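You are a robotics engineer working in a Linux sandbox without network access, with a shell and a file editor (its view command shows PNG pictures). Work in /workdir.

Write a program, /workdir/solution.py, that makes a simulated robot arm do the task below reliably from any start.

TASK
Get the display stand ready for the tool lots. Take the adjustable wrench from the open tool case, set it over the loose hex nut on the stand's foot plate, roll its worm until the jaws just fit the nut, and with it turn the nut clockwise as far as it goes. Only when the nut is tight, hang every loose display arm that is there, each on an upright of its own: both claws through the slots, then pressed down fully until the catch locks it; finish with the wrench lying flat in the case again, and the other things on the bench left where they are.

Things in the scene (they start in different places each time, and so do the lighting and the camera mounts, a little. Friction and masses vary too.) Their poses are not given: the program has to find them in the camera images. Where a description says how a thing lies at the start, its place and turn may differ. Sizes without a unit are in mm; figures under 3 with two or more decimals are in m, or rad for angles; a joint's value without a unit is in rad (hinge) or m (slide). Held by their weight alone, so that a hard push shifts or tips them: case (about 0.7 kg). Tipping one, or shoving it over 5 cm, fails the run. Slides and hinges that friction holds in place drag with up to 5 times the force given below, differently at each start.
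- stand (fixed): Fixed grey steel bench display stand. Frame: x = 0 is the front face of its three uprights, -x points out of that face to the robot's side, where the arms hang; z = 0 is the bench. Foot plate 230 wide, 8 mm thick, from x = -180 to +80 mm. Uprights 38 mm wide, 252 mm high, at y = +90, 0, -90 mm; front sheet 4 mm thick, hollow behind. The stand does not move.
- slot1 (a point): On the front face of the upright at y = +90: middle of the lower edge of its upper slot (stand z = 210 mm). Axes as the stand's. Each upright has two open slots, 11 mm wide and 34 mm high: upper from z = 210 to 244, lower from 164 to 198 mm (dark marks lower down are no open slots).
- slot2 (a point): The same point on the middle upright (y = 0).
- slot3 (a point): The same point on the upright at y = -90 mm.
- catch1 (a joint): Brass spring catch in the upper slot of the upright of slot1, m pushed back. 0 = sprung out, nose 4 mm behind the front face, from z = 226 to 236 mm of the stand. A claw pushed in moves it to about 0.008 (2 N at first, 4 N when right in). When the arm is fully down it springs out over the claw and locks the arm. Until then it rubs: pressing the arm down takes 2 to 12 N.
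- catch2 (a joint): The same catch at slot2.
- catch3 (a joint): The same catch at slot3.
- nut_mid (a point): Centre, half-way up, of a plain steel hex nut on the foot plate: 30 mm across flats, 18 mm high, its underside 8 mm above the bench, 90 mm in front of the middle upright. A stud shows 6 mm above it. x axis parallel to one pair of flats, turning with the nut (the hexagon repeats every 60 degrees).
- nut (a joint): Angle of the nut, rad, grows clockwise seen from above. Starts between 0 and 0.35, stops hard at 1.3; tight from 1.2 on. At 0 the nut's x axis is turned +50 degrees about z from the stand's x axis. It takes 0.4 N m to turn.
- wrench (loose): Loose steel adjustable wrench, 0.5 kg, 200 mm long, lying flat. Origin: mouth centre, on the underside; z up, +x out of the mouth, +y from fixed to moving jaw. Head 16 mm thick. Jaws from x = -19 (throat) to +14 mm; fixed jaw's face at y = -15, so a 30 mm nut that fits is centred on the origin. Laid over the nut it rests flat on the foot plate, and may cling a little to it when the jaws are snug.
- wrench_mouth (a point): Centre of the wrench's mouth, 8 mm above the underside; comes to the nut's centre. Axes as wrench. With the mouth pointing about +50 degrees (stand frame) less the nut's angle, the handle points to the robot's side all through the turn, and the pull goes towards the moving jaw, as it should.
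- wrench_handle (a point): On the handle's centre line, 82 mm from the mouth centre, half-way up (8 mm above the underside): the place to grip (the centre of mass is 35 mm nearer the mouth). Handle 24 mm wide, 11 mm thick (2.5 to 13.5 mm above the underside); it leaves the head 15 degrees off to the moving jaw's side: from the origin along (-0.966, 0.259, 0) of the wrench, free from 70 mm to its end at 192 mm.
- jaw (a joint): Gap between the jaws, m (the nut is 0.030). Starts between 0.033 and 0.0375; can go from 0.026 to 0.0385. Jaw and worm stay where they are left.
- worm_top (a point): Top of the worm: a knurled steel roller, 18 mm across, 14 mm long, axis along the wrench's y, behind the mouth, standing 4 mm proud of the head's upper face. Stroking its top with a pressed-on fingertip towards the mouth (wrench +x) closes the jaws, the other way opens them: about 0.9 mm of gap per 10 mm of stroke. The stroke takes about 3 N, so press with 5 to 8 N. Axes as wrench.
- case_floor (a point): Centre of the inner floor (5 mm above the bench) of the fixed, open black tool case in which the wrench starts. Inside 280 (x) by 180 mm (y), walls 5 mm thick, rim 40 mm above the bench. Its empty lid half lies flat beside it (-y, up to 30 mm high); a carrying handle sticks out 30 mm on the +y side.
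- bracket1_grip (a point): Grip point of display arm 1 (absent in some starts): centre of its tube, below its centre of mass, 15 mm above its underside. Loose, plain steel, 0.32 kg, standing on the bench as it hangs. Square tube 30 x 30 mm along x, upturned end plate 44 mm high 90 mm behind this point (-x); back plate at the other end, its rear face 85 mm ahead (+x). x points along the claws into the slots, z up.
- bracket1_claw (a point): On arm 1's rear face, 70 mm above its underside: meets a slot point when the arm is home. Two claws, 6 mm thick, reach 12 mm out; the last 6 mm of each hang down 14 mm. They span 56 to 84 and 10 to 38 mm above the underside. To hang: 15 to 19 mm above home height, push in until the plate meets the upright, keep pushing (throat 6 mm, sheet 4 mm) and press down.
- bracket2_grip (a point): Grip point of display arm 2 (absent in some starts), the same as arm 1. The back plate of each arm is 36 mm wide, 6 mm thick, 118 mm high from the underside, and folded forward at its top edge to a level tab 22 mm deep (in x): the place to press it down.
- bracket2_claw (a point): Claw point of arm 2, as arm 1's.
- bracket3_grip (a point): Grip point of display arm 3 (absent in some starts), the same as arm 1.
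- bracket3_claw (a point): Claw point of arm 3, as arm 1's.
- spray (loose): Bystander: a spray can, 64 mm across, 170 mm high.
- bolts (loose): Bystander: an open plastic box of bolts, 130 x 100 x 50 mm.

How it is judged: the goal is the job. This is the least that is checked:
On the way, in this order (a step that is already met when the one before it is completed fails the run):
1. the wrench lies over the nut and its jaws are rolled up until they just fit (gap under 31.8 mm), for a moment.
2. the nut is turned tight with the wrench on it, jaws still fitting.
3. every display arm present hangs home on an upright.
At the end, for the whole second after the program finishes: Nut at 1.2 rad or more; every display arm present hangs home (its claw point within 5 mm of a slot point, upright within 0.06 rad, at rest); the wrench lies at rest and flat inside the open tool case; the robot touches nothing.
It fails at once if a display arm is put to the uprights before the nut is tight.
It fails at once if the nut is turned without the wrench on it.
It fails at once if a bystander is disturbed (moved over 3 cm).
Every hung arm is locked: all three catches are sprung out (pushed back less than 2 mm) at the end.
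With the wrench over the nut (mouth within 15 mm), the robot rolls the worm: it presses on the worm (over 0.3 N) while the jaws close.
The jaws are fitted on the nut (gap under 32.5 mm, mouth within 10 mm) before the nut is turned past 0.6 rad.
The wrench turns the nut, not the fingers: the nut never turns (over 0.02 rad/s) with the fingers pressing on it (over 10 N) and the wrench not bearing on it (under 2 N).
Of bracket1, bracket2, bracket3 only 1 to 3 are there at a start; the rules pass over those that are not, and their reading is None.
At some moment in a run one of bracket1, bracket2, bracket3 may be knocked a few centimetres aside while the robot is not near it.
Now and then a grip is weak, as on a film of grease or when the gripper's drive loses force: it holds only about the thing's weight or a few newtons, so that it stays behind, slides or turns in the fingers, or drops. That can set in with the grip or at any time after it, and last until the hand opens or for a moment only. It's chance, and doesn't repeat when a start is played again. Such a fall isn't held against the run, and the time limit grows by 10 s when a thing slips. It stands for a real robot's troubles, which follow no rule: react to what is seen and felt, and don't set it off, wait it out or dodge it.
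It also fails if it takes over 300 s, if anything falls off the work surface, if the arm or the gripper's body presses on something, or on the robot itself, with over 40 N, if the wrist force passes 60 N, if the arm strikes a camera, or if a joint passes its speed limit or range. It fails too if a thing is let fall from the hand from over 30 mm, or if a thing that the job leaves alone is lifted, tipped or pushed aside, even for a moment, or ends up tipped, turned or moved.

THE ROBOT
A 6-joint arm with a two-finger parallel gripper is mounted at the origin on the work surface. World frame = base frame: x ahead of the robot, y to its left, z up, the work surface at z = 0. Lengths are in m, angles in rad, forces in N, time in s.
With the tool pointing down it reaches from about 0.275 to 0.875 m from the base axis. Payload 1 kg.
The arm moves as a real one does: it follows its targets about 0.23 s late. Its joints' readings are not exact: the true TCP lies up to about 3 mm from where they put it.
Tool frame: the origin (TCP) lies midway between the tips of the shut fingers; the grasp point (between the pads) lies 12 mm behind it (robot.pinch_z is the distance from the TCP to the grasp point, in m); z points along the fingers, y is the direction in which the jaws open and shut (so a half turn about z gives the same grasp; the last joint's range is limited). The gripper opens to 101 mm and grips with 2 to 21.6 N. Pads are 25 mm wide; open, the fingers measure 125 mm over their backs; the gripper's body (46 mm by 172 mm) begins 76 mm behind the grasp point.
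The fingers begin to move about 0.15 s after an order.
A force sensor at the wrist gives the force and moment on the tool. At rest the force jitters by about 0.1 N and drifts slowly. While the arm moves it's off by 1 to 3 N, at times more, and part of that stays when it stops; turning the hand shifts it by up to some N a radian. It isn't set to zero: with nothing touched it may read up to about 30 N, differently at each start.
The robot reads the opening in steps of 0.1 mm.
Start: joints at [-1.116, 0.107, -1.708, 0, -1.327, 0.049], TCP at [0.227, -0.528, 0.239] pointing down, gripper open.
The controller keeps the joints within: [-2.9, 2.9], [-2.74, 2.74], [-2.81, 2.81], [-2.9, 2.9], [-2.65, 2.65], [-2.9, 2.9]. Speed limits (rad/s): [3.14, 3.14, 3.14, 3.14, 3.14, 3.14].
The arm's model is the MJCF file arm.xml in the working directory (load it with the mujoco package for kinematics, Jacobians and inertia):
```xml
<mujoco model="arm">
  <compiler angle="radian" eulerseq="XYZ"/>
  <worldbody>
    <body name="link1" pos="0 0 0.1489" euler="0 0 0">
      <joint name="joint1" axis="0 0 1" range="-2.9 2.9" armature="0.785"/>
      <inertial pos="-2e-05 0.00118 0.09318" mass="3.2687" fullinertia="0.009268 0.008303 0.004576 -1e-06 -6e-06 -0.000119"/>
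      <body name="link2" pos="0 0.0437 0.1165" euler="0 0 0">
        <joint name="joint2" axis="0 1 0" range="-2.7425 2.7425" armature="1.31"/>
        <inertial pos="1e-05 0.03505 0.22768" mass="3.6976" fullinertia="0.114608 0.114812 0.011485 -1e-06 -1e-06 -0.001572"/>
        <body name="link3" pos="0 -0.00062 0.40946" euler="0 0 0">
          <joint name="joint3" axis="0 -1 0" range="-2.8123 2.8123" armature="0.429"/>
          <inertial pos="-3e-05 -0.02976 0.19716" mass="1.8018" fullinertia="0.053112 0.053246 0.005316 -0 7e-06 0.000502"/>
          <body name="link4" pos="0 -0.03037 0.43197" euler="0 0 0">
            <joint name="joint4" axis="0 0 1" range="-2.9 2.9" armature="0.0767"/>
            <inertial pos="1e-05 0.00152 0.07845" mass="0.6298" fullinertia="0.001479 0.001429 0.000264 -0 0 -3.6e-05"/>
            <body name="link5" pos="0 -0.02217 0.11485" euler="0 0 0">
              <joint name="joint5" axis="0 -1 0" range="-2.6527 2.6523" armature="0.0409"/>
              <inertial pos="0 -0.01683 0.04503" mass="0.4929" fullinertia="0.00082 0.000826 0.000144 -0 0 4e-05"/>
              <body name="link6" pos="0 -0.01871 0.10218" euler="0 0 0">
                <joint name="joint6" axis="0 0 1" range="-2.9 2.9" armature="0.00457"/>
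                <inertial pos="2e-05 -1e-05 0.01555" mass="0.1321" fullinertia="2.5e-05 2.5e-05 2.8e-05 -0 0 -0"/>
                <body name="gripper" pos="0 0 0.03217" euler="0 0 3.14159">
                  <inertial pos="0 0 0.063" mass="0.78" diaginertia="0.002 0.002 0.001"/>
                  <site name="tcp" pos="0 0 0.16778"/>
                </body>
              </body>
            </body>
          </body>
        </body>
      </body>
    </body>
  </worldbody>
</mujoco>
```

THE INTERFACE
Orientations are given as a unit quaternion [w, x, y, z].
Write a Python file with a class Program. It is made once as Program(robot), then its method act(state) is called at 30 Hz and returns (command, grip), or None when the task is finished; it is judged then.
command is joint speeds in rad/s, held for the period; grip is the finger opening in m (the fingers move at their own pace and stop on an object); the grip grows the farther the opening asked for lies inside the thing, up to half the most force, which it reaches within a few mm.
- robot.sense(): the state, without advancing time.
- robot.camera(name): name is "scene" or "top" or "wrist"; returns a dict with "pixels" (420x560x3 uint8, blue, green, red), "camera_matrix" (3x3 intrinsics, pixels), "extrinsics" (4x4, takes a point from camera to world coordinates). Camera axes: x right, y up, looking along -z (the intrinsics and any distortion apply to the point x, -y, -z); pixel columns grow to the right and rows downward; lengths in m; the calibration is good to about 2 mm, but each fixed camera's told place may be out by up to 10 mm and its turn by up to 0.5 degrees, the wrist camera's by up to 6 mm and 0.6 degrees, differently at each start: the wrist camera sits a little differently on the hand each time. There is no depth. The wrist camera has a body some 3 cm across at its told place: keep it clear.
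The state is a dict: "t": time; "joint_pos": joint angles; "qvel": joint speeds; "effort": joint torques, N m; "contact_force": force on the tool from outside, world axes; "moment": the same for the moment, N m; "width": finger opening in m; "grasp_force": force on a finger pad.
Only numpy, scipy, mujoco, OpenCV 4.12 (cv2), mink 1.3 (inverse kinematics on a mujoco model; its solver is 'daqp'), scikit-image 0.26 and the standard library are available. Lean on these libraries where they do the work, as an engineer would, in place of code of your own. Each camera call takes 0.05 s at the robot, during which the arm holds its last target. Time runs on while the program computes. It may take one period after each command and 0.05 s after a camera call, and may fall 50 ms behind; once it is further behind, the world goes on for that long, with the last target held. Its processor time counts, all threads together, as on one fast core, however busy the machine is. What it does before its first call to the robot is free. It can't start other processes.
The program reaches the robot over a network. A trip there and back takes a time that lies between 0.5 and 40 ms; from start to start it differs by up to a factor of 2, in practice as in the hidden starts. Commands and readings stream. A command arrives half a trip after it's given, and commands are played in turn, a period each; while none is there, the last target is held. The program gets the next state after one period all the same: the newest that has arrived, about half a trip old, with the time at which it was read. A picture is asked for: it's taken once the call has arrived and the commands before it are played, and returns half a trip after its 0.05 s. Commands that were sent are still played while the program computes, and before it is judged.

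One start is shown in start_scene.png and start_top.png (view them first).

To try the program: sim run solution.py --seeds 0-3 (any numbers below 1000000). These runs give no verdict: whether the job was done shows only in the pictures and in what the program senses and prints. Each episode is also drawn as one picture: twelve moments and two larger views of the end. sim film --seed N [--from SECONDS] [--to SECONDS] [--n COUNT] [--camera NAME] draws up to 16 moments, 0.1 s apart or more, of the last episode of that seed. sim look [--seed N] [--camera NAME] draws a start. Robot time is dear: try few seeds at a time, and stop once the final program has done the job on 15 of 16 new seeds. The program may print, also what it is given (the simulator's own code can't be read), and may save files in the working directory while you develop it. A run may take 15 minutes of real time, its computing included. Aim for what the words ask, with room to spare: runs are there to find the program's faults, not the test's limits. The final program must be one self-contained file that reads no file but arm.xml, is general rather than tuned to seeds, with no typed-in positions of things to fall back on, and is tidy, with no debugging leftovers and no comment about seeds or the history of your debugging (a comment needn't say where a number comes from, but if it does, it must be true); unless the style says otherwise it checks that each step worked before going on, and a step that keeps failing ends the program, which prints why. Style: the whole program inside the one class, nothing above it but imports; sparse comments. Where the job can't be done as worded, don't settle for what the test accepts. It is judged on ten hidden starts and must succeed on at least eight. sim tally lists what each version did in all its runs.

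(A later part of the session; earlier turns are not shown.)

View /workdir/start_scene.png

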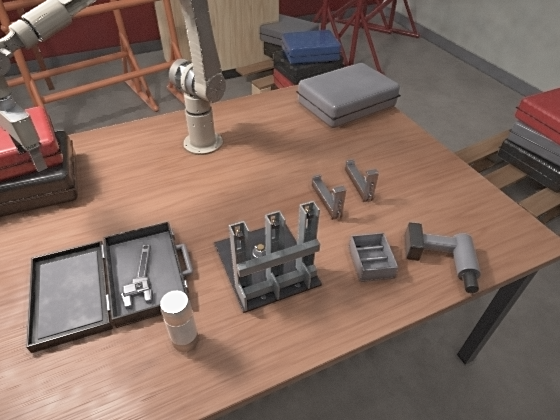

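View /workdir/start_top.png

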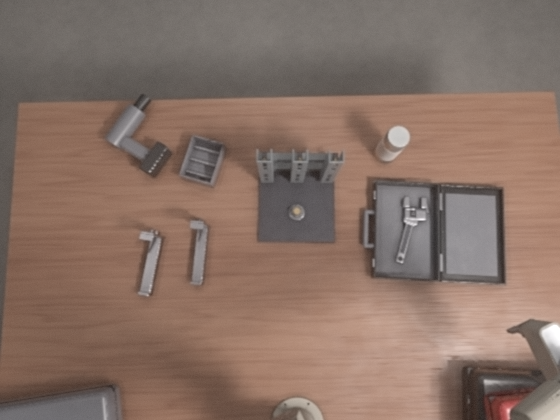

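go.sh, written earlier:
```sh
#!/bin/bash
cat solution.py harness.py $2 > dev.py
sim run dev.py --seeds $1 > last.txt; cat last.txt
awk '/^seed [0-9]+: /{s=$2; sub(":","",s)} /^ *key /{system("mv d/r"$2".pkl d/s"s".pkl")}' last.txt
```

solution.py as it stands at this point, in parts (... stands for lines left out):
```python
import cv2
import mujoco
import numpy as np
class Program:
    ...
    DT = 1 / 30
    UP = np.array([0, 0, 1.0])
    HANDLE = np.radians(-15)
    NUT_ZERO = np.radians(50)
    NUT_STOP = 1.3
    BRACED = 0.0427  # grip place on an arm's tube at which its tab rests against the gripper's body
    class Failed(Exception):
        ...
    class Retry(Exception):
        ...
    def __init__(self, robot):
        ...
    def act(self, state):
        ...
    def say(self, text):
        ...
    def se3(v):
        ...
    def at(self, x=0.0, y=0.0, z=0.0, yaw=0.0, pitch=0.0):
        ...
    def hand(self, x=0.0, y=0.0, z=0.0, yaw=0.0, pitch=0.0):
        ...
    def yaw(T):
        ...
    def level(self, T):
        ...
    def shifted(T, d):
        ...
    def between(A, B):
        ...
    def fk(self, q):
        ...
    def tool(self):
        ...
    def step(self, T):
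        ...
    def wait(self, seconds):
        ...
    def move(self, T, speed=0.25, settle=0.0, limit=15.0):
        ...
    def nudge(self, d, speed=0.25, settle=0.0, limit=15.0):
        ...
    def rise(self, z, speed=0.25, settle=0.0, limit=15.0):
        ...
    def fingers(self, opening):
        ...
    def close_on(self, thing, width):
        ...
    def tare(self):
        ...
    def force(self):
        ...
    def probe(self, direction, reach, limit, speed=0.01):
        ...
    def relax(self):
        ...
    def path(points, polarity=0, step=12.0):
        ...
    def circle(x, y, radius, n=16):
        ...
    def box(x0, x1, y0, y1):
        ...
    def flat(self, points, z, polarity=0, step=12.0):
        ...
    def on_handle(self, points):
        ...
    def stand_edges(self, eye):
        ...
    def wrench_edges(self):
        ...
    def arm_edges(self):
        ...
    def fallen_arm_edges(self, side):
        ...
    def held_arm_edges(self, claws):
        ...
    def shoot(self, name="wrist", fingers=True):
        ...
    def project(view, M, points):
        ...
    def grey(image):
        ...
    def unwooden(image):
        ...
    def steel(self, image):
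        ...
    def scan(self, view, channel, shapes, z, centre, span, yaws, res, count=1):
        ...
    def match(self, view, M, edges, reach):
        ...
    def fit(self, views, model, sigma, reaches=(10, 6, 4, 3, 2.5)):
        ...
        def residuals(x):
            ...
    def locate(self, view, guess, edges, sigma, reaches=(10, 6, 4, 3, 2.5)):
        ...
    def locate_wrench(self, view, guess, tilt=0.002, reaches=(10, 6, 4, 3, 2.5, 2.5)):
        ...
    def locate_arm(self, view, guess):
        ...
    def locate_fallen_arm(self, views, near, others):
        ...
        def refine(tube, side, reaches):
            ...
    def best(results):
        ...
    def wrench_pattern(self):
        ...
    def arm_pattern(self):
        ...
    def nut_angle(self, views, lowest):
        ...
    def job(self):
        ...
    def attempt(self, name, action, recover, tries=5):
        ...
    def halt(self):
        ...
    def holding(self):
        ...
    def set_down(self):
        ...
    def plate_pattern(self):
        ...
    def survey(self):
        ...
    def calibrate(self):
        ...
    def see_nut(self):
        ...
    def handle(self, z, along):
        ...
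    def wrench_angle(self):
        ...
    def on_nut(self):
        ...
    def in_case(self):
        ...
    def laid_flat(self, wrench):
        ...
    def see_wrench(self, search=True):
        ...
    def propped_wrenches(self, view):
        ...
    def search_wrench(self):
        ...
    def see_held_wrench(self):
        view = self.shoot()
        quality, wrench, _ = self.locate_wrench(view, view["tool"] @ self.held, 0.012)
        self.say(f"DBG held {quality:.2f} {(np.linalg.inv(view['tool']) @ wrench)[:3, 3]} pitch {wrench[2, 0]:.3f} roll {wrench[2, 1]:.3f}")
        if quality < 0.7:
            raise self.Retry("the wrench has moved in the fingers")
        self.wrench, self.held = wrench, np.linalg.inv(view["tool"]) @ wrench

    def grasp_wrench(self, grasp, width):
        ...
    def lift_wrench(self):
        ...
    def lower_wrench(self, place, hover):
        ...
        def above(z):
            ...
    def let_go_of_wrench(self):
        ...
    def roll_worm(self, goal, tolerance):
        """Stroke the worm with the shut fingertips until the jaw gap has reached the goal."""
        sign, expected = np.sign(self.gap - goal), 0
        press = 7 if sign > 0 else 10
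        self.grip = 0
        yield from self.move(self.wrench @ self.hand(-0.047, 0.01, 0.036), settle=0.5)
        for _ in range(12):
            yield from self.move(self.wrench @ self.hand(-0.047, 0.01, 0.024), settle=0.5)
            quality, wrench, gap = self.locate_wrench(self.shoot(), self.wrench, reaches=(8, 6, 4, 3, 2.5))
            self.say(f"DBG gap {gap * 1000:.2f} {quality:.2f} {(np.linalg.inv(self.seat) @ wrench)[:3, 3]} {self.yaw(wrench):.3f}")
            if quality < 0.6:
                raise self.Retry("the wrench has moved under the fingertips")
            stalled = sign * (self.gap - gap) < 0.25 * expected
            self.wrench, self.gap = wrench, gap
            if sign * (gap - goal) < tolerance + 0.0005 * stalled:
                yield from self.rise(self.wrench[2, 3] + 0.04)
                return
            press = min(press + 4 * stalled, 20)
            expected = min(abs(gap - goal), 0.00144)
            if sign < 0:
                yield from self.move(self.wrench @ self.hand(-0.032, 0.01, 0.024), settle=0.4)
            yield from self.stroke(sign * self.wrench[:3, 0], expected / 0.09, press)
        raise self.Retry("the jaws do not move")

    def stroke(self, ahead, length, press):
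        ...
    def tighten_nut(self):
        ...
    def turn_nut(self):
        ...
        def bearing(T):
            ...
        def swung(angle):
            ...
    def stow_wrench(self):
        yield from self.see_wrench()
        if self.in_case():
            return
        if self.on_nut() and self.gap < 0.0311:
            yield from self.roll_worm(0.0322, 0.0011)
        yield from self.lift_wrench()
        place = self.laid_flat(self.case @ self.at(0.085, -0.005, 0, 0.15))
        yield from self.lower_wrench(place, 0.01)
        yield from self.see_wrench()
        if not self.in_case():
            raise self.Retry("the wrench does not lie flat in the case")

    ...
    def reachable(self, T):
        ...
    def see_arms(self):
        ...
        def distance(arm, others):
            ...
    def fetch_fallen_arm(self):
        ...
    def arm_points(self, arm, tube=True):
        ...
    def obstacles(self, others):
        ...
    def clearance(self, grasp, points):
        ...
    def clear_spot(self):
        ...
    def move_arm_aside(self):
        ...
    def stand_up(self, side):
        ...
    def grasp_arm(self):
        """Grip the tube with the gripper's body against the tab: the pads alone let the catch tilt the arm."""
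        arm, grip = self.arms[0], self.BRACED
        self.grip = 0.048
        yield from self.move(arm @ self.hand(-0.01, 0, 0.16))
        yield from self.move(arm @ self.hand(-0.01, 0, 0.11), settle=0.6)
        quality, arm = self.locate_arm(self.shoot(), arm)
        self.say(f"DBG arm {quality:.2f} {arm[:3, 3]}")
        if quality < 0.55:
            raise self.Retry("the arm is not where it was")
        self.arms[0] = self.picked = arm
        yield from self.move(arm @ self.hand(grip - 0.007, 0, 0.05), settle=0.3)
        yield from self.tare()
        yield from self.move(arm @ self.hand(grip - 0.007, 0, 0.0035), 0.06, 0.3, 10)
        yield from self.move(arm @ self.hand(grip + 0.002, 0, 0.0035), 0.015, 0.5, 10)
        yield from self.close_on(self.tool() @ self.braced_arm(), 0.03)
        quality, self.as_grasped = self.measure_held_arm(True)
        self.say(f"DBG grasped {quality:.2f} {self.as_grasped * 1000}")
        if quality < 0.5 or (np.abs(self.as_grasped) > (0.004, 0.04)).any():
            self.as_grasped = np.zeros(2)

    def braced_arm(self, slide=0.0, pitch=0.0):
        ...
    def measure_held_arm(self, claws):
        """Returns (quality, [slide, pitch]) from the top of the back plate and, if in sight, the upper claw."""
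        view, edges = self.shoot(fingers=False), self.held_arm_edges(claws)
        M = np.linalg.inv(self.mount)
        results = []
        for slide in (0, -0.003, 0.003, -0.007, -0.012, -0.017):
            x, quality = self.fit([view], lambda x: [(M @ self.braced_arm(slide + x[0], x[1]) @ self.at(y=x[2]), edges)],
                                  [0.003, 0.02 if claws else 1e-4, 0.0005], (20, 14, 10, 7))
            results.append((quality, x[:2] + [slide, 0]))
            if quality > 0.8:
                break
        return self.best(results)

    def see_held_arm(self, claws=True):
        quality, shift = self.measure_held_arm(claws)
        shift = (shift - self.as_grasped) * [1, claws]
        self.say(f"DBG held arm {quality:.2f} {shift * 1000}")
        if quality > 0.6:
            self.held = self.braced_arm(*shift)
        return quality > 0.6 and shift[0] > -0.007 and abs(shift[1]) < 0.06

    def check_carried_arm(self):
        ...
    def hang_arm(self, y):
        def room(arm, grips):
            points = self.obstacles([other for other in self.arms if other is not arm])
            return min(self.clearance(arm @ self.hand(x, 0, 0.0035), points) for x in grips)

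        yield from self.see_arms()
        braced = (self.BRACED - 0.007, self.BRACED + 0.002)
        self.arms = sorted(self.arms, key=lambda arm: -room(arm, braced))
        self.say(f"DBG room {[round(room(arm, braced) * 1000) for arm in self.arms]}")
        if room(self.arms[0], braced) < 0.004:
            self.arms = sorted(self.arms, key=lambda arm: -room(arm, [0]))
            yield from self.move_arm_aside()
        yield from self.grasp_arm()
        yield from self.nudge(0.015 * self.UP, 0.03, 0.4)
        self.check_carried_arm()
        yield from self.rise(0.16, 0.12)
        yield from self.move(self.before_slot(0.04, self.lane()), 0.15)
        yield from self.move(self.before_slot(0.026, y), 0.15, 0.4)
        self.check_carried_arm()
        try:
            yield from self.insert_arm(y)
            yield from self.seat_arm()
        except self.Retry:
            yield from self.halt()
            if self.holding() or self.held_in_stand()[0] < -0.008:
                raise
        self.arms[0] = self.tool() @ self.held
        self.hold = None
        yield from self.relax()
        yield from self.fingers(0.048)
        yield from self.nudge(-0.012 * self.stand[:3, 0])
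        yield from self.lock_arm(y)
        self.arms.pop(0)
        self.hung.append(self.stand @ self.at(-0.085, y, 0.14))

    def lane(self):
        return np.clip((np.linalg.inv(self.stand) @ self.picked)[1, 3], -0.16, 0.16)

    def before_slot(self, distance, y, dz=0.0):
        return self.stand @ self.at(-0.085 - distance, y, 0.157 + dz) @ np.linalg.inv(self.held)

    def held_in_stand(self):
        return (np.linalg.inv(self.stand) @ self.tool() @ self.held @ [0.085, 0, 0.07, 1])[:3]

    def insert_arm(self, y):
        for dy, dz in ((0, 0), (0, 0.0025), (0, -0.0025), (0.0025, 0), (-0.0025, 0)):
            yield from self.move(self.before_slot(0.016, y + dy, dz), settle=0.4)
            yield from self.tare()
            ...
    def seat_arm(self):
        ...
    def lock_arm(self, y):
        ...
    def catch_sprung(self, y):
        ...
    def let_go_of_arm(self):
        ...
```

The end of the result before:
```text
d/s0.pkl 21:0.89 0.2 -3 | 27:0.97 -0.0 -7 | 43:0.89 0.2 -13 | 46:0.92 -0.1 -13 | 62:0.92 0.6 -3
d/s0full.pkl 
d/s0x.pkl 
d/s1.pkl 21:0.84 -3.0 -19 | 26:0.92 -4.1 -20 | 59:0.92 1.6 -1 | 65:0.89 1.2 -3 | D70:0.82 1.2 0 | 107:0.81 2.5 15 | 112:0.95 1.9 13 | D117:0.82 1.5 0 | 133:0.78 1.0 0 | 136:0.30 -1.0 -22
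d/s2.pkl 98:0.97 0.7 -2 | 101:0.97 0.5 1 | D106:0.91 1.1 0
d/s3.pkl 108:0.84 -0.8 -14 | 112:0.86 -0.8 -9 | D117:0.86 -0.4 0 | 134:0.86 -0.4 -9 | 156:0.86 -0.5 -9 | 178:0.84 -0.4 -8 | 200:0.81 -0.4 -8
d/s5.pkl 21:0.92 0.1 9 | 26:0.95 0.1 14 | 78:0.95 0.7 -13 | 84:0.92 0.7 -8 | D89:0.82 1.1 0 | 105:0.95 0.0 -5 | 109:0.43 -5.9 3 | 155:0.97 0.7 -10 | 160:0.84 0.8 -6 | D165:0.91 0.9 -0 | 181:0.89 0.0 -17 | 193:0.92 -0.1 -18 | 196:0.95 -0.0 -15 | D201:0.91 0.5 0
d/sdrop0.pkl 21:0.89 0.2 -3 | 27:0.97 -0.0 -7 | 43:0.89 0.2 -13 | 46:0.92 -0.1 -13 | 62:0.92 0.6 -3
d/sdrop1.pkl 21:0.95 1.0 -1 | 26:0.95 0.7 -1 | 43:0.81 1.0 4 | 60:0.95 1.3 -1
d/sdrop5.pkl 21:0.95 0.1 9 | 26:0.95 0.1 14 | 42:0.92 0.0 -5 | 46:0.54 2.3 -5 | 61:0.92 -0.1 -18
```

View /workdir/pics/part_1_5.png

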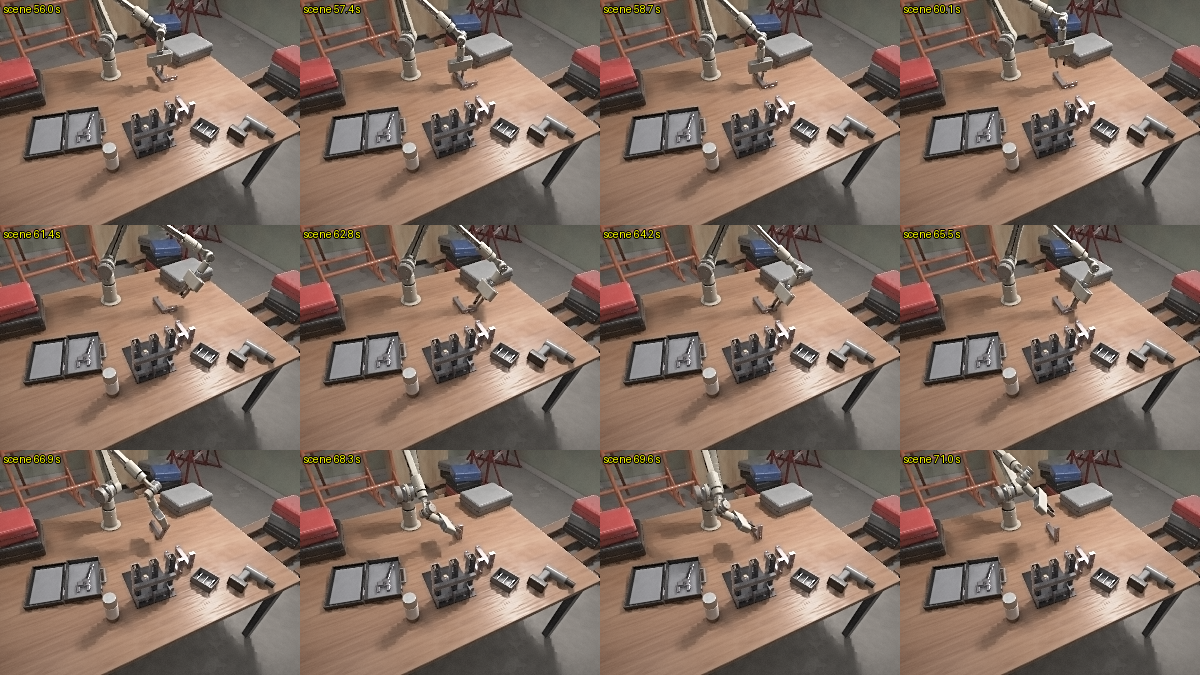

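```bash
cd /workdir; sed -i 's/grip + 0.002, 0, 0.0035/grip + 0.003, 0, 0.0035/; s/self.BRACED + 0.002)/self.BRACED + 0.003)/' solution.py; time ./go.sh 6-11 > o1.txt; grep -v "DBG held \|DBG arms\|DBG wrench\|key\|printed\|brass\|drawn" o1.txt | cut -c1-150; grep "DBG held 0\|DBG wrench" o1.txt | awk '{print $4,($4=="held")?$5:$6}' | sort | uniq -c | tr '\n' ';'
```

```text
seed 6: ran (114.33 s, 2.08 s of it while the program computed)
  peaks (forces smoothed over 0.04 s; joint_speed as a share of its limit): {'wrist_N': 23.08, 'joint_speed': 0.69}
      0.0 s  DBG stand 0.93 wrench 0.57 case 0.71 arms [0.89, 0.62, 0.58]
     10.4 s  DBG calibrated 0.96 [  0.8514  -0.5758  -1.7676   0.9969   0.7133 -11.1678  -2.1305  -0.907   -4.5065   6.7071  -2.2806 -11.1352] nut 0.3
     27.8 s  DBG gap 37.31 0.90 [ 0.0008 -0.0042  0.    ] 0.507
     31.9 s  DBG gap 35.74 0.90 [ 0.0009 -0.0042  0.    ] 0.506
     36.2 s  DBG gap 34.20 0.93 [ 0.0008 -0.0042  0.0001] 0.507
     40.4 s  DBG gap 32.72 0.93 [ 0.0006 -0.0031  0.0001] 0.527
     44.7 s  DBG gap 31.31 1.00 [ 0.0001 -0.0015  0.0001] 0.557
     48.4 s  DBG gap 30.63 0.97 [-0.0001 -0.001   0.0002] 0.564
     60.7 s  DBG left 1.02 ordered 1.41 turned 1.16 drag 8.4 pull 13.1
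     62.0 s  DBG twist 0.144
     67.5 s  DBG gap 31.11 0.83 [-0.0008 -0.001   0.    ] -0.473
     85.1 s  nut tight at 1.30 rad, wrench in its case
     88.5 s  DBG room [281]
     90.3 s  DBG arm 0.98 [ 0.4467  0.395  -0.0018]
     94.3 s  DBG grasped 0.84 [ 0.9903 23.7677]
    102.3 s  DBG in [-0.0007  0.09    0.2268] [-11.1234  -0.0693   4.9262]
    104.8 s  DBG down [-0.0006  0.0903  0.2032] [-10.694    0.5053   9.027 ]
    112.1 s  DBG pressed 0.2575 True
    112.1 s  arm locked at y = 90 mm
    113.0 s  done
seed 7: ran (168.14 s, 2.31 s of it while the program computed)
  peaks (forces smoothed over 0.04 s; joint_speed as a share of its limit): {'wrist_N': 23.32, 'joint_speed': 0.69}
      0.0 s  DBG stand 0.94 wrench 0.63 case 0.78 arms [0.92, 0.9, 0.9]
     10.6 s  DBG calibrated 0.89 [  1.0524  -2.3896  -1.4234   1.4443   1.2932  -8.8534   2.231   -2.1225  -1.3957   9.0671   3.8751 -15.0611] nut 0.1
     27.7 s  DBG gap 36.06 0.93 [ 0.0004 -0.0037  0.    ] 0.644
     31.9 s  DBG gap 34.78 0.93 [ 0.0005 -0.0037  0.    ] 0.643
     36.1 s  DBG gap 33.31 0.93 [ 0.0005 -0.0037  0.    ] 0.645
     40.4 s  DBG gap 31.92 0.93 [ 0.0001 -0.0028  0.    ] 0.661
     44.7 s  DBG gap 30.52 0.93 [-0.0005 -0.0014  0.    ] 0.691
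     57.4 s  DBG left 1.18 ordered 1.56 turned 1.31 drag 9.3 pull 14.0
     58.7 s  DBG twist 0.128
     64.1 s  DBG gap 30.35 0.90 [-0.0013  0.0003  0.0001] -0.522
     69.6 s  DBG gap 31.76 0.90 [-0.0012  0.0004  0.0001] -0.520
     87.3 s  nut tight at 1.30 rad, wrench in its case
     90.2 s  DBG room [51, 42, 23]
     92.2 s  DBG arm 0.91 [ 0.4503  0.4517 -0.0014]
     96.1 s  DBG grasped 0.78 [-0.3381 25.5326]
    105.4 s  DBG in [ 0.     -0.09    0.2268] [-11.1748   1.306    4.6201]
    108.6 s  DBG down [ 0.0002 -0.0901  0.2097] [-11.986    1.7494  15.7702]
    116.0 s  DBG pressed 0.2573 True
    116.0 s  arm locked at y = -90 mm
    118.8 s  DBG room [42, 23]
    120.7 s  DBG arm 0.93 [ 0.438   0.2922 -0.0014]
    124.6 s  DBG grasped 0.76 [-0.1119  0.7883]
    132.3 s  DBG in [-0.0011  0.0001  0.2268] [-9.877   1.4908  4.5709]
    134.6 s  DBG down [-0.0015 -0.0001  0.2095] [-10.1097   0.1558   6.863 ]
    141.7 s  DBG pressed 0.2573 True
    141.7 s  arm locked at y = 0 mm
    144.1 s  DBG room [67]
    146.0 s  DBG arm 0.95 [ 0.4988  0.1649 -0.0014]
    149.9 s  DBG grasped 0.95 [ -0.6487 -12.5538]
    156.4 s  DBG in [-0.0017  0.0901  0.2269] [-10.7121   1.0792   4.8623]
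    158.6 s  DBG down [-0.0015  0.0902  0.2097] [-9.9634  0.6903  6.6693]
    165.9 s  DBG pressed 0.2571 True
    165.9 s  arm locked at y = 90 mm
    166.8 s  done
seed 8: ran (174.36 s, 2.44 s of it while the program computed)
  peaks (forces smoothed over 0.04 s; joint_speed as a share of its limit): {'wrist_N': 23.45, 'joint_speed': 0.69}
      0.0 s  DBG stand 0.94 wrench 0.60 case 0.77 arms [0.91, 0.91, 0.91]
     10.6 s  DBG calibrated 0.94 [ 0.3889  0.5288 -1.2295  1.9709 -0.3614  8.233   2.245  -0.5269 -0.8931  5.784   3.004  -1.5997] nut 0.07
     28.7 s  DBG gap 36.75 0.86 [ 0.0012 -0.0038  0.    ] 0.874
     33.0 s  DBG gap 35.36 0.83 [ 0.0012 -0.0039  0.    ] 0.874
     37.3 s  DBG gap 34.12 0.83 [ 0.0013 -0.0039  0.    ] 0.873
     41.6 s  DBG gap 32.74 0.90 [ 0.0009 -0.0031  0.    ] 0.889
     46.0 s  DBG gap 31.25 0.90 [ 0.0001 -0.0016  0.    ] 0.921
     49.9 s  DBG gap 30.69 0.90 [-0.0002 -0.0014  0.    ] 0.925
     62.6 s  DBG left 1.28 ordered 1.60 turned 1.39 drag 13.2 pull 17.7
     63.8 s  DBG twist 0.111
     69.3 s  DBG gap 30.05 0.83 [-0.002   0.0005  0.    ] -0.386
     74.7 s  DBG gap 31.48 0.86 [-0.002   0.0005  0.0001] -0.390
     93.3 s  nut tight at 1.30 rad, wrench in its case
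     96.3 s  DBG room [69, 26, -18]
     98.4 s  DBG arm 1.00 [ 0.431   0.5058 -0.0012]
    102.4 s  DBG grasped 0.84 [  0.14   -11.7278]
    112.0 s  DBG in [-0.0007 -0.09    0.2267] [-11.7068   0.1937   5.8564]
    114.2 s  DBG down [-0.0003 -0.0902  0.2103] [-9.5181 -0.0427  7.143 ]
    121.4 s  DBG pressed 0.2572 True
    121.4 s  arm locked at y = -90 mm
    124.4 s  DBG room [26, -18]
    126.3 s  DBG arm 1.00 [ 0.4703  0.3243 -0.0012]
    130.2 s  DBG grasped 0.89 [ 0.6    -7.5083]
    138.1 s  DBG in [-0.0009 -0.0001  0.2268] [-11.2358  -0.1174   5.164 ]
    140.2 s  DBG down [-0.0008 -0.0001  0.2098] [-10.2932  -0.2169   6.9227]
    147.5 s  DBG pressed 0.2571 True
    147.5 s  arm locked at y = 0 mm
    150.0 s  DBG room [82]
    151.9 s  DBG arm 1.00 [ 0.5112  0.2451 -0.0012]
    155.9 s  DBG grasped 0.86 [ 0.6423 -2.4948]
    162.5 s  DBG in [-0.0012  0.0901  0.2267] [-10.2474   0.0622   4.5121]
    164.7 s  DBG down [-0.001   0.0899  0.2095] [-9.5952 -0.6124  5.8167]
    172.0 s  DBG pressed 0.2569 True
    172.0 s  arm locked at y = 90 mm
    172.9 s  done
seed 9: ran (179.5 s, 1.96 s of it while the program computed)
  peaks (forces smoothed over 0.04 s; joint_speed as a share of its limit): {'wrist_N': 23.85, 'joint_speed': 0.69}
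      0.0 s  DBG stand 0.93 wrench 0.54 case 0.70 arms [0.93, 0.91, 0.88]
     10.6 s  DBG calibrated 0.92 [ -1.8597   0.19    -1.1417   0.4189  -1.1475 -15.5271  -2.3678  -0.5523  -1.9196  -2.5391   0.8855  -6.2731] nut 0.0
     28.2 s  DBG gap 37.05 0.97 [ 0.0015 -0.0039  0.    ] 0.880
     32.5 s  DBG gap 35.61 0.97 [ 0.0015 -0.004   0.    ] 0.879
     36.8 s  DBG gap 34.11 0.97 [ 0.0015 -0.004   0.    ] 0.880
     41.2 s  DBG gap 32.68 0.97 [ 0.0011 -0.0032  0.    ] 0.895
     45.6 s  DBG gap 31.31 0.97 [ 0.0004 -0.0018  0.    ] 0.925
     49.4 s  DBG gap 30.66 0.97 [-0.     -0.0011  0.    ] 0.940
     62.5 s  DBG left 1.28 ordered 1.64 turned 1.43 drag 11.3 pull 15.9
     63.7 s  DBG twist 0.143
     69.1 s  DBG gap 30.62 0.90 [-0.0016  0.0005  0.0001] -0.371
     74.5 s  DBG gap 32.13 1.00 [-0.0017  0.0005  0.0001] -0.369
     93.0 s  nut tight at 1.30 rad, wrench in its case
     96.1 s  DBG room [39, 33, -11]
     98.0 s  DBG arm 0.98 [ 0.4801  0.4483 -0.0011]
    102.0 s  DBG grasped 1.00 [ 0.3292 20.3179]
    111.4 s  DBG in [ 0.0001 -0.09    0.2268] [-11.2137   0.5157   5.3197]
    113.8 s  DBG down [ 0.0003 -0.0908  0.2011] [-10.2822  -0.3132   8.3099]
    118.8 s  DBG down [ 0.0005 -0.0904  0.2096] [-8.1215 -0.2532  9.1158]
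    126.2 s  DBG pressed 0.2570 True
    126.2 s  arm locked at y = -90 mm
    129.2 s  DBG room [32, -11]
    131.1 s  DBG arm 1.00 [ 0.4795  0.2309 -0.0011]
    135.1 s  DBG grasped 0.81 [  0.4142 -10.0845]
    142.4 s  DBG in [-0.0007  0.0001  0.2268] [-11.6834   0.8602   5.8302]
    144.6 s  DBG down [-0.0004 -0.0005  0.2092] [-8.7244 -0.5597  6.6232]
    151.8 s  DBG pressed 0.2571 True
    151.8 s  arm locked at y = 0 mm
    154.6 s  DBG room [140]
    156.5 s  DBG arm 1.00 [ 0.5253  0.3296 -0.0011]
    160.4 s  DBG grasped 0.92 [ 0.2194 -3.1567]
    167.8 s  DBG in [-0.0005  0.0901  0.2268] [-10.965   -0.19     5.3037]
    170.0 s  DBG down [-0.0004  0.0899  0.2099] [-10.8341  -0.5733   8.0095]
    177.3 s  DBG pressed 0.2571 True
    177.3 s  arm locked at y = 90 mm
    178.2 s  done
seed 10: ran (113.31 s, 2.39 s of it while the program computed)
  peaks (forces smoothed over 0.04 s; joint_speed as a share of its limit): {'wrist_N': 22.87, 'joint_speed': 0.69}
      0.0 s  DBG stand 0.93 wrench 0.48 case 0.69 arms [0.91, 0.61, 0.59]
     11.1 s  DBG calibrated 0.94 [  1.9708  -9.042   -0.7675   2.1409  -0.5936 -29.1489   3.3509   0.2392   3.8543   4.7923  -2.5174 -15.9006] nut 0.2
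     28.6 s  DBG gap 34.71 1.00 [ 0.     -0.0031  0.    ] 0.544
     32.9 s  DBG gap 33.24 1.00 [-0.     -0.0031  0.    ] 0.544
     37.3 s  DBG gap 31.90 1.00 [-0.0001 -0.0024  0.    ] 0.554
     41.7 s  DBG gap 30.57 1.00 [-0.0006 -0.0011  0.    ] 0.581
     54.4 s  DBG left 1.10 ordered 1.50 turned 1.25 drag 10.2 pull 15.0
     55.6 s  DBG twist 0.157
     61.1 s  DBG gap 30.94 0.86 [-0.0012 -0.0004 -0.    ] -0.541
     66.5 s  DBG gap 32.15 0.83 [-0.0012 -0.0003 -0.    ] -0.540
     84.8 s  nut tight at 1.30 rad, wrench in its case
     87.9 s  DBG room [272]
     89.8 s  DBG arm 0.98 [ 0.5259  0.4288 -0.0008]
     93.8 s  DBG grasped 0.89 [0.849 1.171]
    101.6 s  DBG in [-0.0013  0.09    0.2267] [-11.3655  -0.2185   4.9676]
    103.8 s  DBG down [-0.0022  0.0905  0.2099] [-10.1378   0.5951   6.738 ]
    111.1 s  DBG pressed 0.2564 True
    111.1 s  arm locked at y = 90 mm
    112.0 s  done
seed 11: ran (164.68 s, 2.44 s of it while the program computed)
  peaks (forces smoothed over 0.04 s; joint_speed as a share of its limit): {'wrist_N': 23.83, 'joint_speed': 0.69}
      0.0 s  DBG stand 0.94 wrench 0.55 case 0.76 arms [0.93, 0.92, 0.91]
     11.4 s  DBG calibrated 0.97 [ 3.3113  4.1754 -0.624   3.3208 -1.6488  1.551  -0.3378  1.6431  3.3613  6.0688 10.356  -9.4469] nut 0.09
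     29.1 s  DBG gap 34.55 1.00 [ 0.0004 -0.003  -0.    ] 0.664
     33.2 s  DBG gap 32.98 1.00 [ 0.0003 -0.0029 -0.    ] 0.666
     37.5 s  DBG gap 31.52 1.00 [-0.     -0.0023 -0.    ] 0.679
     41.4 s  DBG gap 30.58 1.00 [-0.0005 -0.0014 -0.    ] 0.695
     54.2 s  DBG left 1.24 ordered 1.61 turned 1.35 drag 11.1 pull 15.7
     55.5 s  DBG twist 0.107
     60.9 s  DBG gap 30.66 0.76 [-0.0015 -0.0005  0.    ] -0.567
     66.3 s  DBG gap 31.70 0.90 [-0.0014 -0.0001  0.0001] -0.564
     84.3 s  nut tight at 1.31 rad, wrench in its case
     88.3 s  DBG room [37, 18, -20]
     90.3 s  DBG arm 1.00 [ 0.5469  0.4189 -0.0006]
     94.2 s  DBG grasped 0.92 [-0.143  23.2471]
    102.9 s  DBG in [ 0.0008 -0.09    0.2267] [-11.293    1.5767   5.6097]
    106.1 s  DBG down [ 0.0009 -0.09    0.2167] [-13.1237   2.5977  20.584 ]
    113.3 s  DBG pressed 0.2570 True
    113.3 s  arm locked at y = -90 mm
    115.9 s  DBG room [17, -20]
    117.8 s  DBG arm 1.00 [ 0.4548  0.2858 -0.0006]
    121.8 s  DBG grasped 0.86 [ 0.2206 13.068 ]
    129.1 s  DBG in [-0.0001  0.0001  0.2268] [-11.9987   1.5534   5.7624]
    131.4 s  DBG down [-0.0002  0.      0.2037] [-9.6352  1.0397  8.7293]
    138.6 s  DBG pressed 0.2567 True
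    138.6 s  arm locked at y = 0 mm
    140.8 s  DBG room [40]
    142.7 s  DBG arm 1.00 [ 0.4841  0.2121 -0.0006]
    146.6 s  DBG grasped 0.78 [ 0.3517 -2.8109]
    153.1 s  DBG in [-0.0014  0.0901  0.2268] [-12.0693   0.8473   5.6374]
    155.3 s  DBG down [-0.0013  0.0901  0.2094] [-9.0556  0.7419  6.3826]
    162.4 s  DBG pressed 0.2564 True
    162.4 s  arm locked at y = 90 mm
    163.3 s  done
6 run
      1 held 0.74;      3 held 0.75;      1 held 0.77;      1 held 0.80;      2 held 0.83;      3 held 0.86;      1 held 0.88;      4 held 0.89;      9 held 0.91;      1 held 0.92;      7 held 0.94;      1 held 0.96;      8 held 0.97;      1 wrench 0.90;      2 wrench 0.92;      2 wrench 0.93;      2 wrench 0.95;      1 wrench 0.97;      4 wrench 0.98;     12 wrench 1.00;

real	7m38.878s
user	0m0.074s
sys	0m0.042s
```

```bash
cd /workdir; python - <<'E'
s=open('solution.py').read()
def rep(a,b):
    global s
    assert a in s,a
    s=s.replace(a,b)
rep("grip + 0.003, 0, 0.0035","grip + 0.0015, 0, 0.0035"); rep("self.BRACED + 0.003)","self.BRACED + 0.002)")
rep("""        results = []
        for slide in (0, -0.003""","""        lowest = -np.inf if claws else 0.207 - self.claw_point(self.braced_arm())[2]
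        results = []
        for slide in (0, -0.003""")
rep("results.append((quality, x[:2] + [slide, 0]))\n            if quality > 0.8:","results.append((quality * (slide + x[0] > lowest), x[:2] + [slide, 0]))\n            if results[-1][0] > 0.8:")
rep("""    def held_in_stand(self):
        return (np.linalg.inv(self.stand) @ self.tool() @ self.held @""","""    def claw_point(self, held=None):
        \"\"\"Of the held arm, in the stand's frame.\"\"\"
        held = self.held if held is None else held
        return (np.linalg.inv(self.stand) @ self.tool() @ held @""")
s=s.replace("held_in_stand","claw_point")
rep("""            self.as_grasped = np.zeros(2)
""","""            self.as_grasped = np.zeros(2)
        self.as_grasped[1] = min(self.as_grasped[1], 0)
""")
rep("""        return self.stand @ self.at(-0.085 - distance, y, 0.157 + dz) @ np.linalg.inv(self.held)""",
"""        \"\"\"The arm leans back a little, so that the push on its tab brings both claws right in.\"\"\"
        arm = self.stand @ self.at(-distance, y, 0.227 + dz, 0, -0.008) @ self.at(-0.085, 0, -0.07)
        return arm @ np.linalg.inv(self.held)""")
rep("""        shift = (shift - self.as_grasped) * [1, claws]
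""","""        shift = (shift - self.as_grasped) * [1, claws]
""")
rep("return quality > 0.6 and shift[0] > -0.007 and abs(shift[1]) < 0.06","return quality > 0.6 and (not claws or (shift[0] > -0.007 and abs(shift[1]) < 0.06))")
rep("""        if quality < 0.7:
            raise self.Retry("the wrench has moved in""","""        if quality < 0.6:
            raise self.Retry("the wrench has moved in""")
rep("self.on_nut() and self.gap < 0.0311","self.on_nut() and self.gap < 0.0314")
rep("self.roll_worm(0.0322, 0.0011)","self.roll_worm(0.0326, 0.0013)")
open('solution.py','w').write(s)
E
sed -i 's/held_in_stand/claw_point/' x2.py
cat > x4.py <<'E'
class Program(Program):
    t_drop=None; plan=None
    def act(s,st):
        if s.t_drop and st['t']>s.t_drop and s.carrying: s.grip=s.w+.001 if st["t"]<s.t_drop+.4 else 0
        if s.t_drop and st['t']>s.t_drop+.5: s.t_drop=None
        return super().act(st)
    def lower_wrench(s,place,hover):
        if s.plan is None:
            rng=np.random.default_rng(int(s.key)); s.plan={.022:[rng.uniform(.55,1.3)],.01:[rng.uniform(.5,1.4)]}
        if s.plan[hover]:
            d=s.plan[hover].pop(); s.w=s.state['width']; s.t_drop=s.state['t']+d; s.say(f'TEST drop in {d:.2f}')
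        yield from super().lower_wrench(place,hover)
    def survey(s):
        super().survey(); s.arms=[]
E
./go.sh 12-15 x4.py > o2.txt;  grep -v "DBG held \|DBG arms\|key\|printed\|brass\|drawn\|DBG gap" o2.txt | cut -c1-150
```

```text
seed 12: ran (128.07 s, 18.57 s of it while the program computed)
  peaks (forces smoothed over 0.04 s; joint_speed as a share of its limit): {'wrist_N': 16.77, 'joint_speed': 0.69}
      0.0 s  DBG stand 0.95 wrench 0.52 case 0.70 arms [0.91, 0.91, 0.61]
     10.7 s  DBG calibrated 0.91 [-3.7364 -0.7799 -1.5457  0.6779  1.3595  7.8072 -0.5927 -2.7787 -4.0593  4.5321 -5.82   -6.0565] nut 0.33
     14.0 s  DBG wrench 0.62 0.92 [ 0.574  -0.4021  0.0036] gap 33.72
     19.3 s  TEST drop in 0.90
     20.9 s  tightening the nut: the grip has slipped
     23.2 s  DBG wrench 0.21 0.30 [ 0.5988 -0.0842  0.0066] gap 31.90
     23.2 s  DBG propped 0.33 [ 0.6031 -0.0827  0.0052] [0.0193 0.0878 0.9959]
     29.5 s  DBG wrench 0.57 0.92 [ 0.5861 -0.2388 -0.0014] gap 33.55
     56.9 s  DBG wrench 0.56 0.93 [ 0.5921 -0.0432  0.0066] gap 30.55
     67.2 s  DBG left 0.99 ordered 1.38 turned 1.17 drag 9.9 pull 14.5
     68.4 s  DBG twist 0.177
     71.6 s  DBG wrench 0.61 0.88 [ 0.591  -0.0416  0.0066] gap 30.54
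     84.6 s  TEST drop in 1.36
     86.7 s  stowing the wrench: the grip has slipped
     89.0 s  DBG wrench 0.26 0.07 [ 0.5605 -0.378   0.0036] gap 32.44
     89.0 s  DBG propped 0.18 [ 0.5345 -0.403   0.0065] [-0.2467  0.0016  0.9691]
     94.5 s  DBG wrench 0.28 0.32 [ 0.6063 -0.4829 -0.0014] gap 29.72
     94.5 s  DBG propped 0.55 [ 0.6069 -0.4849  0.0348] [-0.0451  0.4835  0.8742]
     94.5 s  stowing the wrench: the wrench is not to be found
     98.4 s  DBG wrench 0.28 0.25 [ 0.6069 -0.4825 -0.0014] gap 29.39
     98.4 s  DBG propped 0.33 [ 0.5993 -0.4749  0.0369] [-0.0383  0.3554  0.9339]
    105.1 s  DBG wrench 0.17 0.34 [ 0.3158 -0.4815 -0.0014] gap 31.95
    105.1 s  DBG propped 0.40 [ 0.3211 -0.4944  0.0374] [0.2337 0.2053 0.9504]
    105.1 s  stowing the wrench: the wrench is not to be found
    108.4 s  DBG wrench 0.18 0.34 [ 0.3245 -0.488  -0.0014] gap 35.05
    108.4 s  DBG propped 0.41 [ 0.3214 -0.4921  0.0128] [0.3075 0.2006 0.9301]
    115.9 s  DBG wrench 0.31 0.36 [ 0.4437 -0.6578 -0.0014] gap 33.60
    115.9 s  DBG propped 0.45 [ 0.4734 -0.6598  0.0312] [0.0363 0.4875 0.8724]
    115.9 s  stowing the wrench: the wrench is not to be found
    119.9 s  DBG wrench 0.31 0.29 [ 0.4426 -0.6578 -0.0014] gap 27.89
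    119.9 s  DBG propped 0.38 [ 0.4539 -0.659   0.0122] [-0.0261  0.3526  0.9354]
    124.4 s  DBG wrench 0.31 0.41 [ 0.5045 -0.6704 -0.0014] gap 34.83
    124.4 s  DBG propped 0.45 [ 0.4827 -0.668  -0.0048] [-0.1507 -0.0127  0.9885]
    124.4 s  stowing the wrench: the wrench is not to be found
    126.7 s  stopped: stowing the wrench failed 5 times
seed 13: ran (118.48 s, 7.55 s of it while the program computed)
  peaks (forces smoothed over 0.04 s; joint_speed as a share of its limit): {'wrist_N': 15.02, 'joint_speed': 0.69}
      0.0 s  DBG stand 0.95 wrench 0.55 case 0.66 arms [0.88, 0.85, 0.59]
     10.6 s  DBG calibrated 0.90 [ -2.0097   2.8985  -1.3721   0.074    1.215  -15.3603  -2.4365  -0.3267  -2.7071  -1.6036   4.7067  -4.4895] nut 0.0
     13.7 s  DBG wrench 0.66 0.95 [ 0.5794 -0.3421  0.0038] gap 35.35
     18.8 s  TEST drop in 1.09
     20.6 s  tightening the nut: the grip has slipped
     22.9 s  DBG wrench 0.25 0.23 [ 0.5638 -0.0381  0.0067] gap 37.11
     22.9 s  DBG propped 0.35 [ 0.5676 -0.0835  0.0102] [-0.1276 -0.1386  0.9821]
     28.6 s  DBG wrench 0.68 0.97 [ 0.5729 -0.0943  0.0068] gap 35.35
     60.7 s  DBG wrench 0.56 0.93 [ 0.5618 -0.0369  0.0068] gap 30.37
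     71.3 s  DBG left 1.28 ordered 1.54 turned 1.39 drag 7.0 pull 11.7
     72.4 s  DBG twist 0.106
     75.6 s  DBG wrench 0.63 1.00 [ 0.5603 -0.0353  0.0068] gap 30.25
     88.5 s  TEST drop in 0.85
     90.0 s  stowing the wrench: the grip has slipped
     92.4 s  DBG wrench 0.22 0.05 [ 0.5917 -0.3121  0.0037] gap 33.71
     92.4 s  DBG propped 0.06 [ 0.5527 -0.3353 -0.0041] [-0.2403 -0.0136  0.9706]
     97.9 s  DBG wrench 0.65 0.69 [ 0.5706 -0.168  -0.0012] gap 31.46
     97.9 s  DBG propped 0.92 [ 0.5704 -0.1649  0.0043] [0.0216 0.2009 0.9794]
    111.5 s  DBG wrench 0.71 0.95 [ 0.5942 -0.3179  0.0038] gap 31.58
    115.7 s  nut tight at 1.30 rad, wrench in its case
    117.1 s  done
seed 14: stopped at 51.93 s: the arm or the gripper's body pressed on something with over 40 N (51.93 s, 11.88 s of it while the program computed)
  peaks (forces smoothed over 0.04 s; joint_speed as a share of its limit): {'wrist_N': 43.98, 'joint_speed': 0.69}
      0.0 s  DBG stand 0.94 wrench 0.68 case 0.79 arms [0.92, 0.59, 0.58]
     10.8 s  DBG calibrated 0.92 [  0.2667  -2.4765  -1.1064   0.8073   0.7942 -14.0647  -2.2316   1.2201  -0.6196   1.1573  -4.8798  -7.9952] nut 0.2
     14.3 s  DBG wrench 0.60 1.00 [ 0.5624 -0.3986  0.004 ] gap 34.48
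     19.3 s  TEST drop in 0.90
     20.9 s  tightening the nut: the grip has slipped
     23.2 s  DBG wrench 0.18 0.14 [ 0.5405 -0.0702  0.007 ] gap 34.48
     23.2 s  DBG propped 0.42 [ 0.5517 -0.0811  0.0445] [0.1167 0.1078 0.9873]
     29.2 s  DBG wrench 0.26 0.25 [ 0.4065 -0.2181 -0.001 ] gap 36.08
     29.2 s  DBG propped 0.27 [ 0.4509 -0.2237  0.0199] [-0.0043  0.1209  0.9927]
     29.2 s  tightening the nut: the wrench is not to be found
     32.5 s  DBG wrench 0.27 0.17 [ 0.4075 -0.2099 -0.001 ] gap 37.92
     32.5 s  DBG propped 0.29 [ 0.4015 -0.2159  0.0079] [-0.0877  0.301   0.9496]
     38.9 s  DBG wrench 0.15 0.10 [ 0.2842 -0.2234 -0.001 ] gap 33.54
     38.9 s  DBG propped 0.22 [ 0.2459 -0.2514 -0.0026] [-0.207   0.0503  0.9771]
     38.9 s  tightening the nut: the wrench is not to be found
     43.4 s  DBG wrench 0.14 0.12 [ 0.2847 -0.2225 -0.001 ] gap 34.95
     43.4 s  DBG propped 0.23 [ 0.2473 -0.2521 -0.0046] [-0.1166  0.0547  0.9917]
     49.8 s  tightening the nut: the hand ran into something
     51.7 s  tightening the nut: the hand ran into something
seed 15: ran (131.6 s, 8.6 s of it while the program computed)
  peaks (forces smoothed over 0.04 s; joint_speed as a share of its limit): {'wrist_N': 16.98, 'joint_speed': 0.69}
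      0.0 s  DBG stand 0.94 wrench 0.54 case 0.65 arms [0.94, 0.93, 0.6]
     10.9 s  DBG calibrated 0.88 [  1.0111  -7.9112  -0.4819   2.3215   0.0576 -15.0351   4.7389  -3.3202  -3.2207  12.7338  -2.951  -12.1851] nut 0.3
     14.3 s  DBG wrench 0.55 0.95 [ 0.6017 -0.3296  0.0045] gap 34.74
     19.4 s  TEST drop in 1.29
     21.4 s  tightening the nut: the grip has slipped
     23.7 s  DBG wrench 0.16 0.21 [0.5689 0.0518 0.0075] gap 39.49
     23.7 s  DBG propped 0.38 [0.5688 0.0176 0.0456] [ 0.0453 -0.3991  0.9158]
     29.4 s  DBG wrench 0.59 0.88 [ 0.5772 -0.0605  0.0075] gap 34.31
     39.7 s  tightening the nut: the wrench does not come down flat
     45.1 s  DBG wrench 0.58 0.85 [0.5655 0.0541 0.0076] gap 34.67
     65.5 s  DBG wrench 0.54 0.85 [0.5656 0.055  0.0075] gap 30.02
     75.2 s  DBG left 0.96 ordered 1.30 turned 1.05 drag 8.8 pull 13.3
     76.5 s  DBG twist 0.078
     79.6 s  DBG wrench 0.59 1.00 [0.5646 0.0549 0.0076] gap 30.13
     92.5 s  TEST drop in 0.54
     93.7 s  stowing the wrench: the grip has slipped
     96.1 s  DBG wrench 0.27 0.05 [ 0.5734 -0.1378 -0.0005] gap 31.82
     96.1 s  DBG propped 0.23 [ 0.5685 -0.1472  0.0377] [0.191  0.1762 0.9657]
    102.2 s  DBG wrench 0.59 0.64 [0.5492 0.0145 0.0075] gap 30.64
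    102.2 s  DBG propped 1.00 [0.5526 0.0163 0.026 ] [0.1995 0.2257 0.9535]
    107.1 s  stowing the wrench: the grip has slipped
    109.6 s  DBG wrench 0.50 0.59 [0.5516 0.0263 0.0075] gap 31.65
    109.6 s  DBG propped 0.97 [0.5557 0.0283 0.0261] [0.1837 0.2585 0.9484]
    124.4 s  DBG wrench 0.54 0.92 [ 0.5987 -0.3187  0.0045] gap 31.42
    128.8 s  nut tight at 1.30 rad, wrench in its case
    130.3 s  done
4 run
mv: cannot stat 'd/r39084720.pkl': No such file or directory
```

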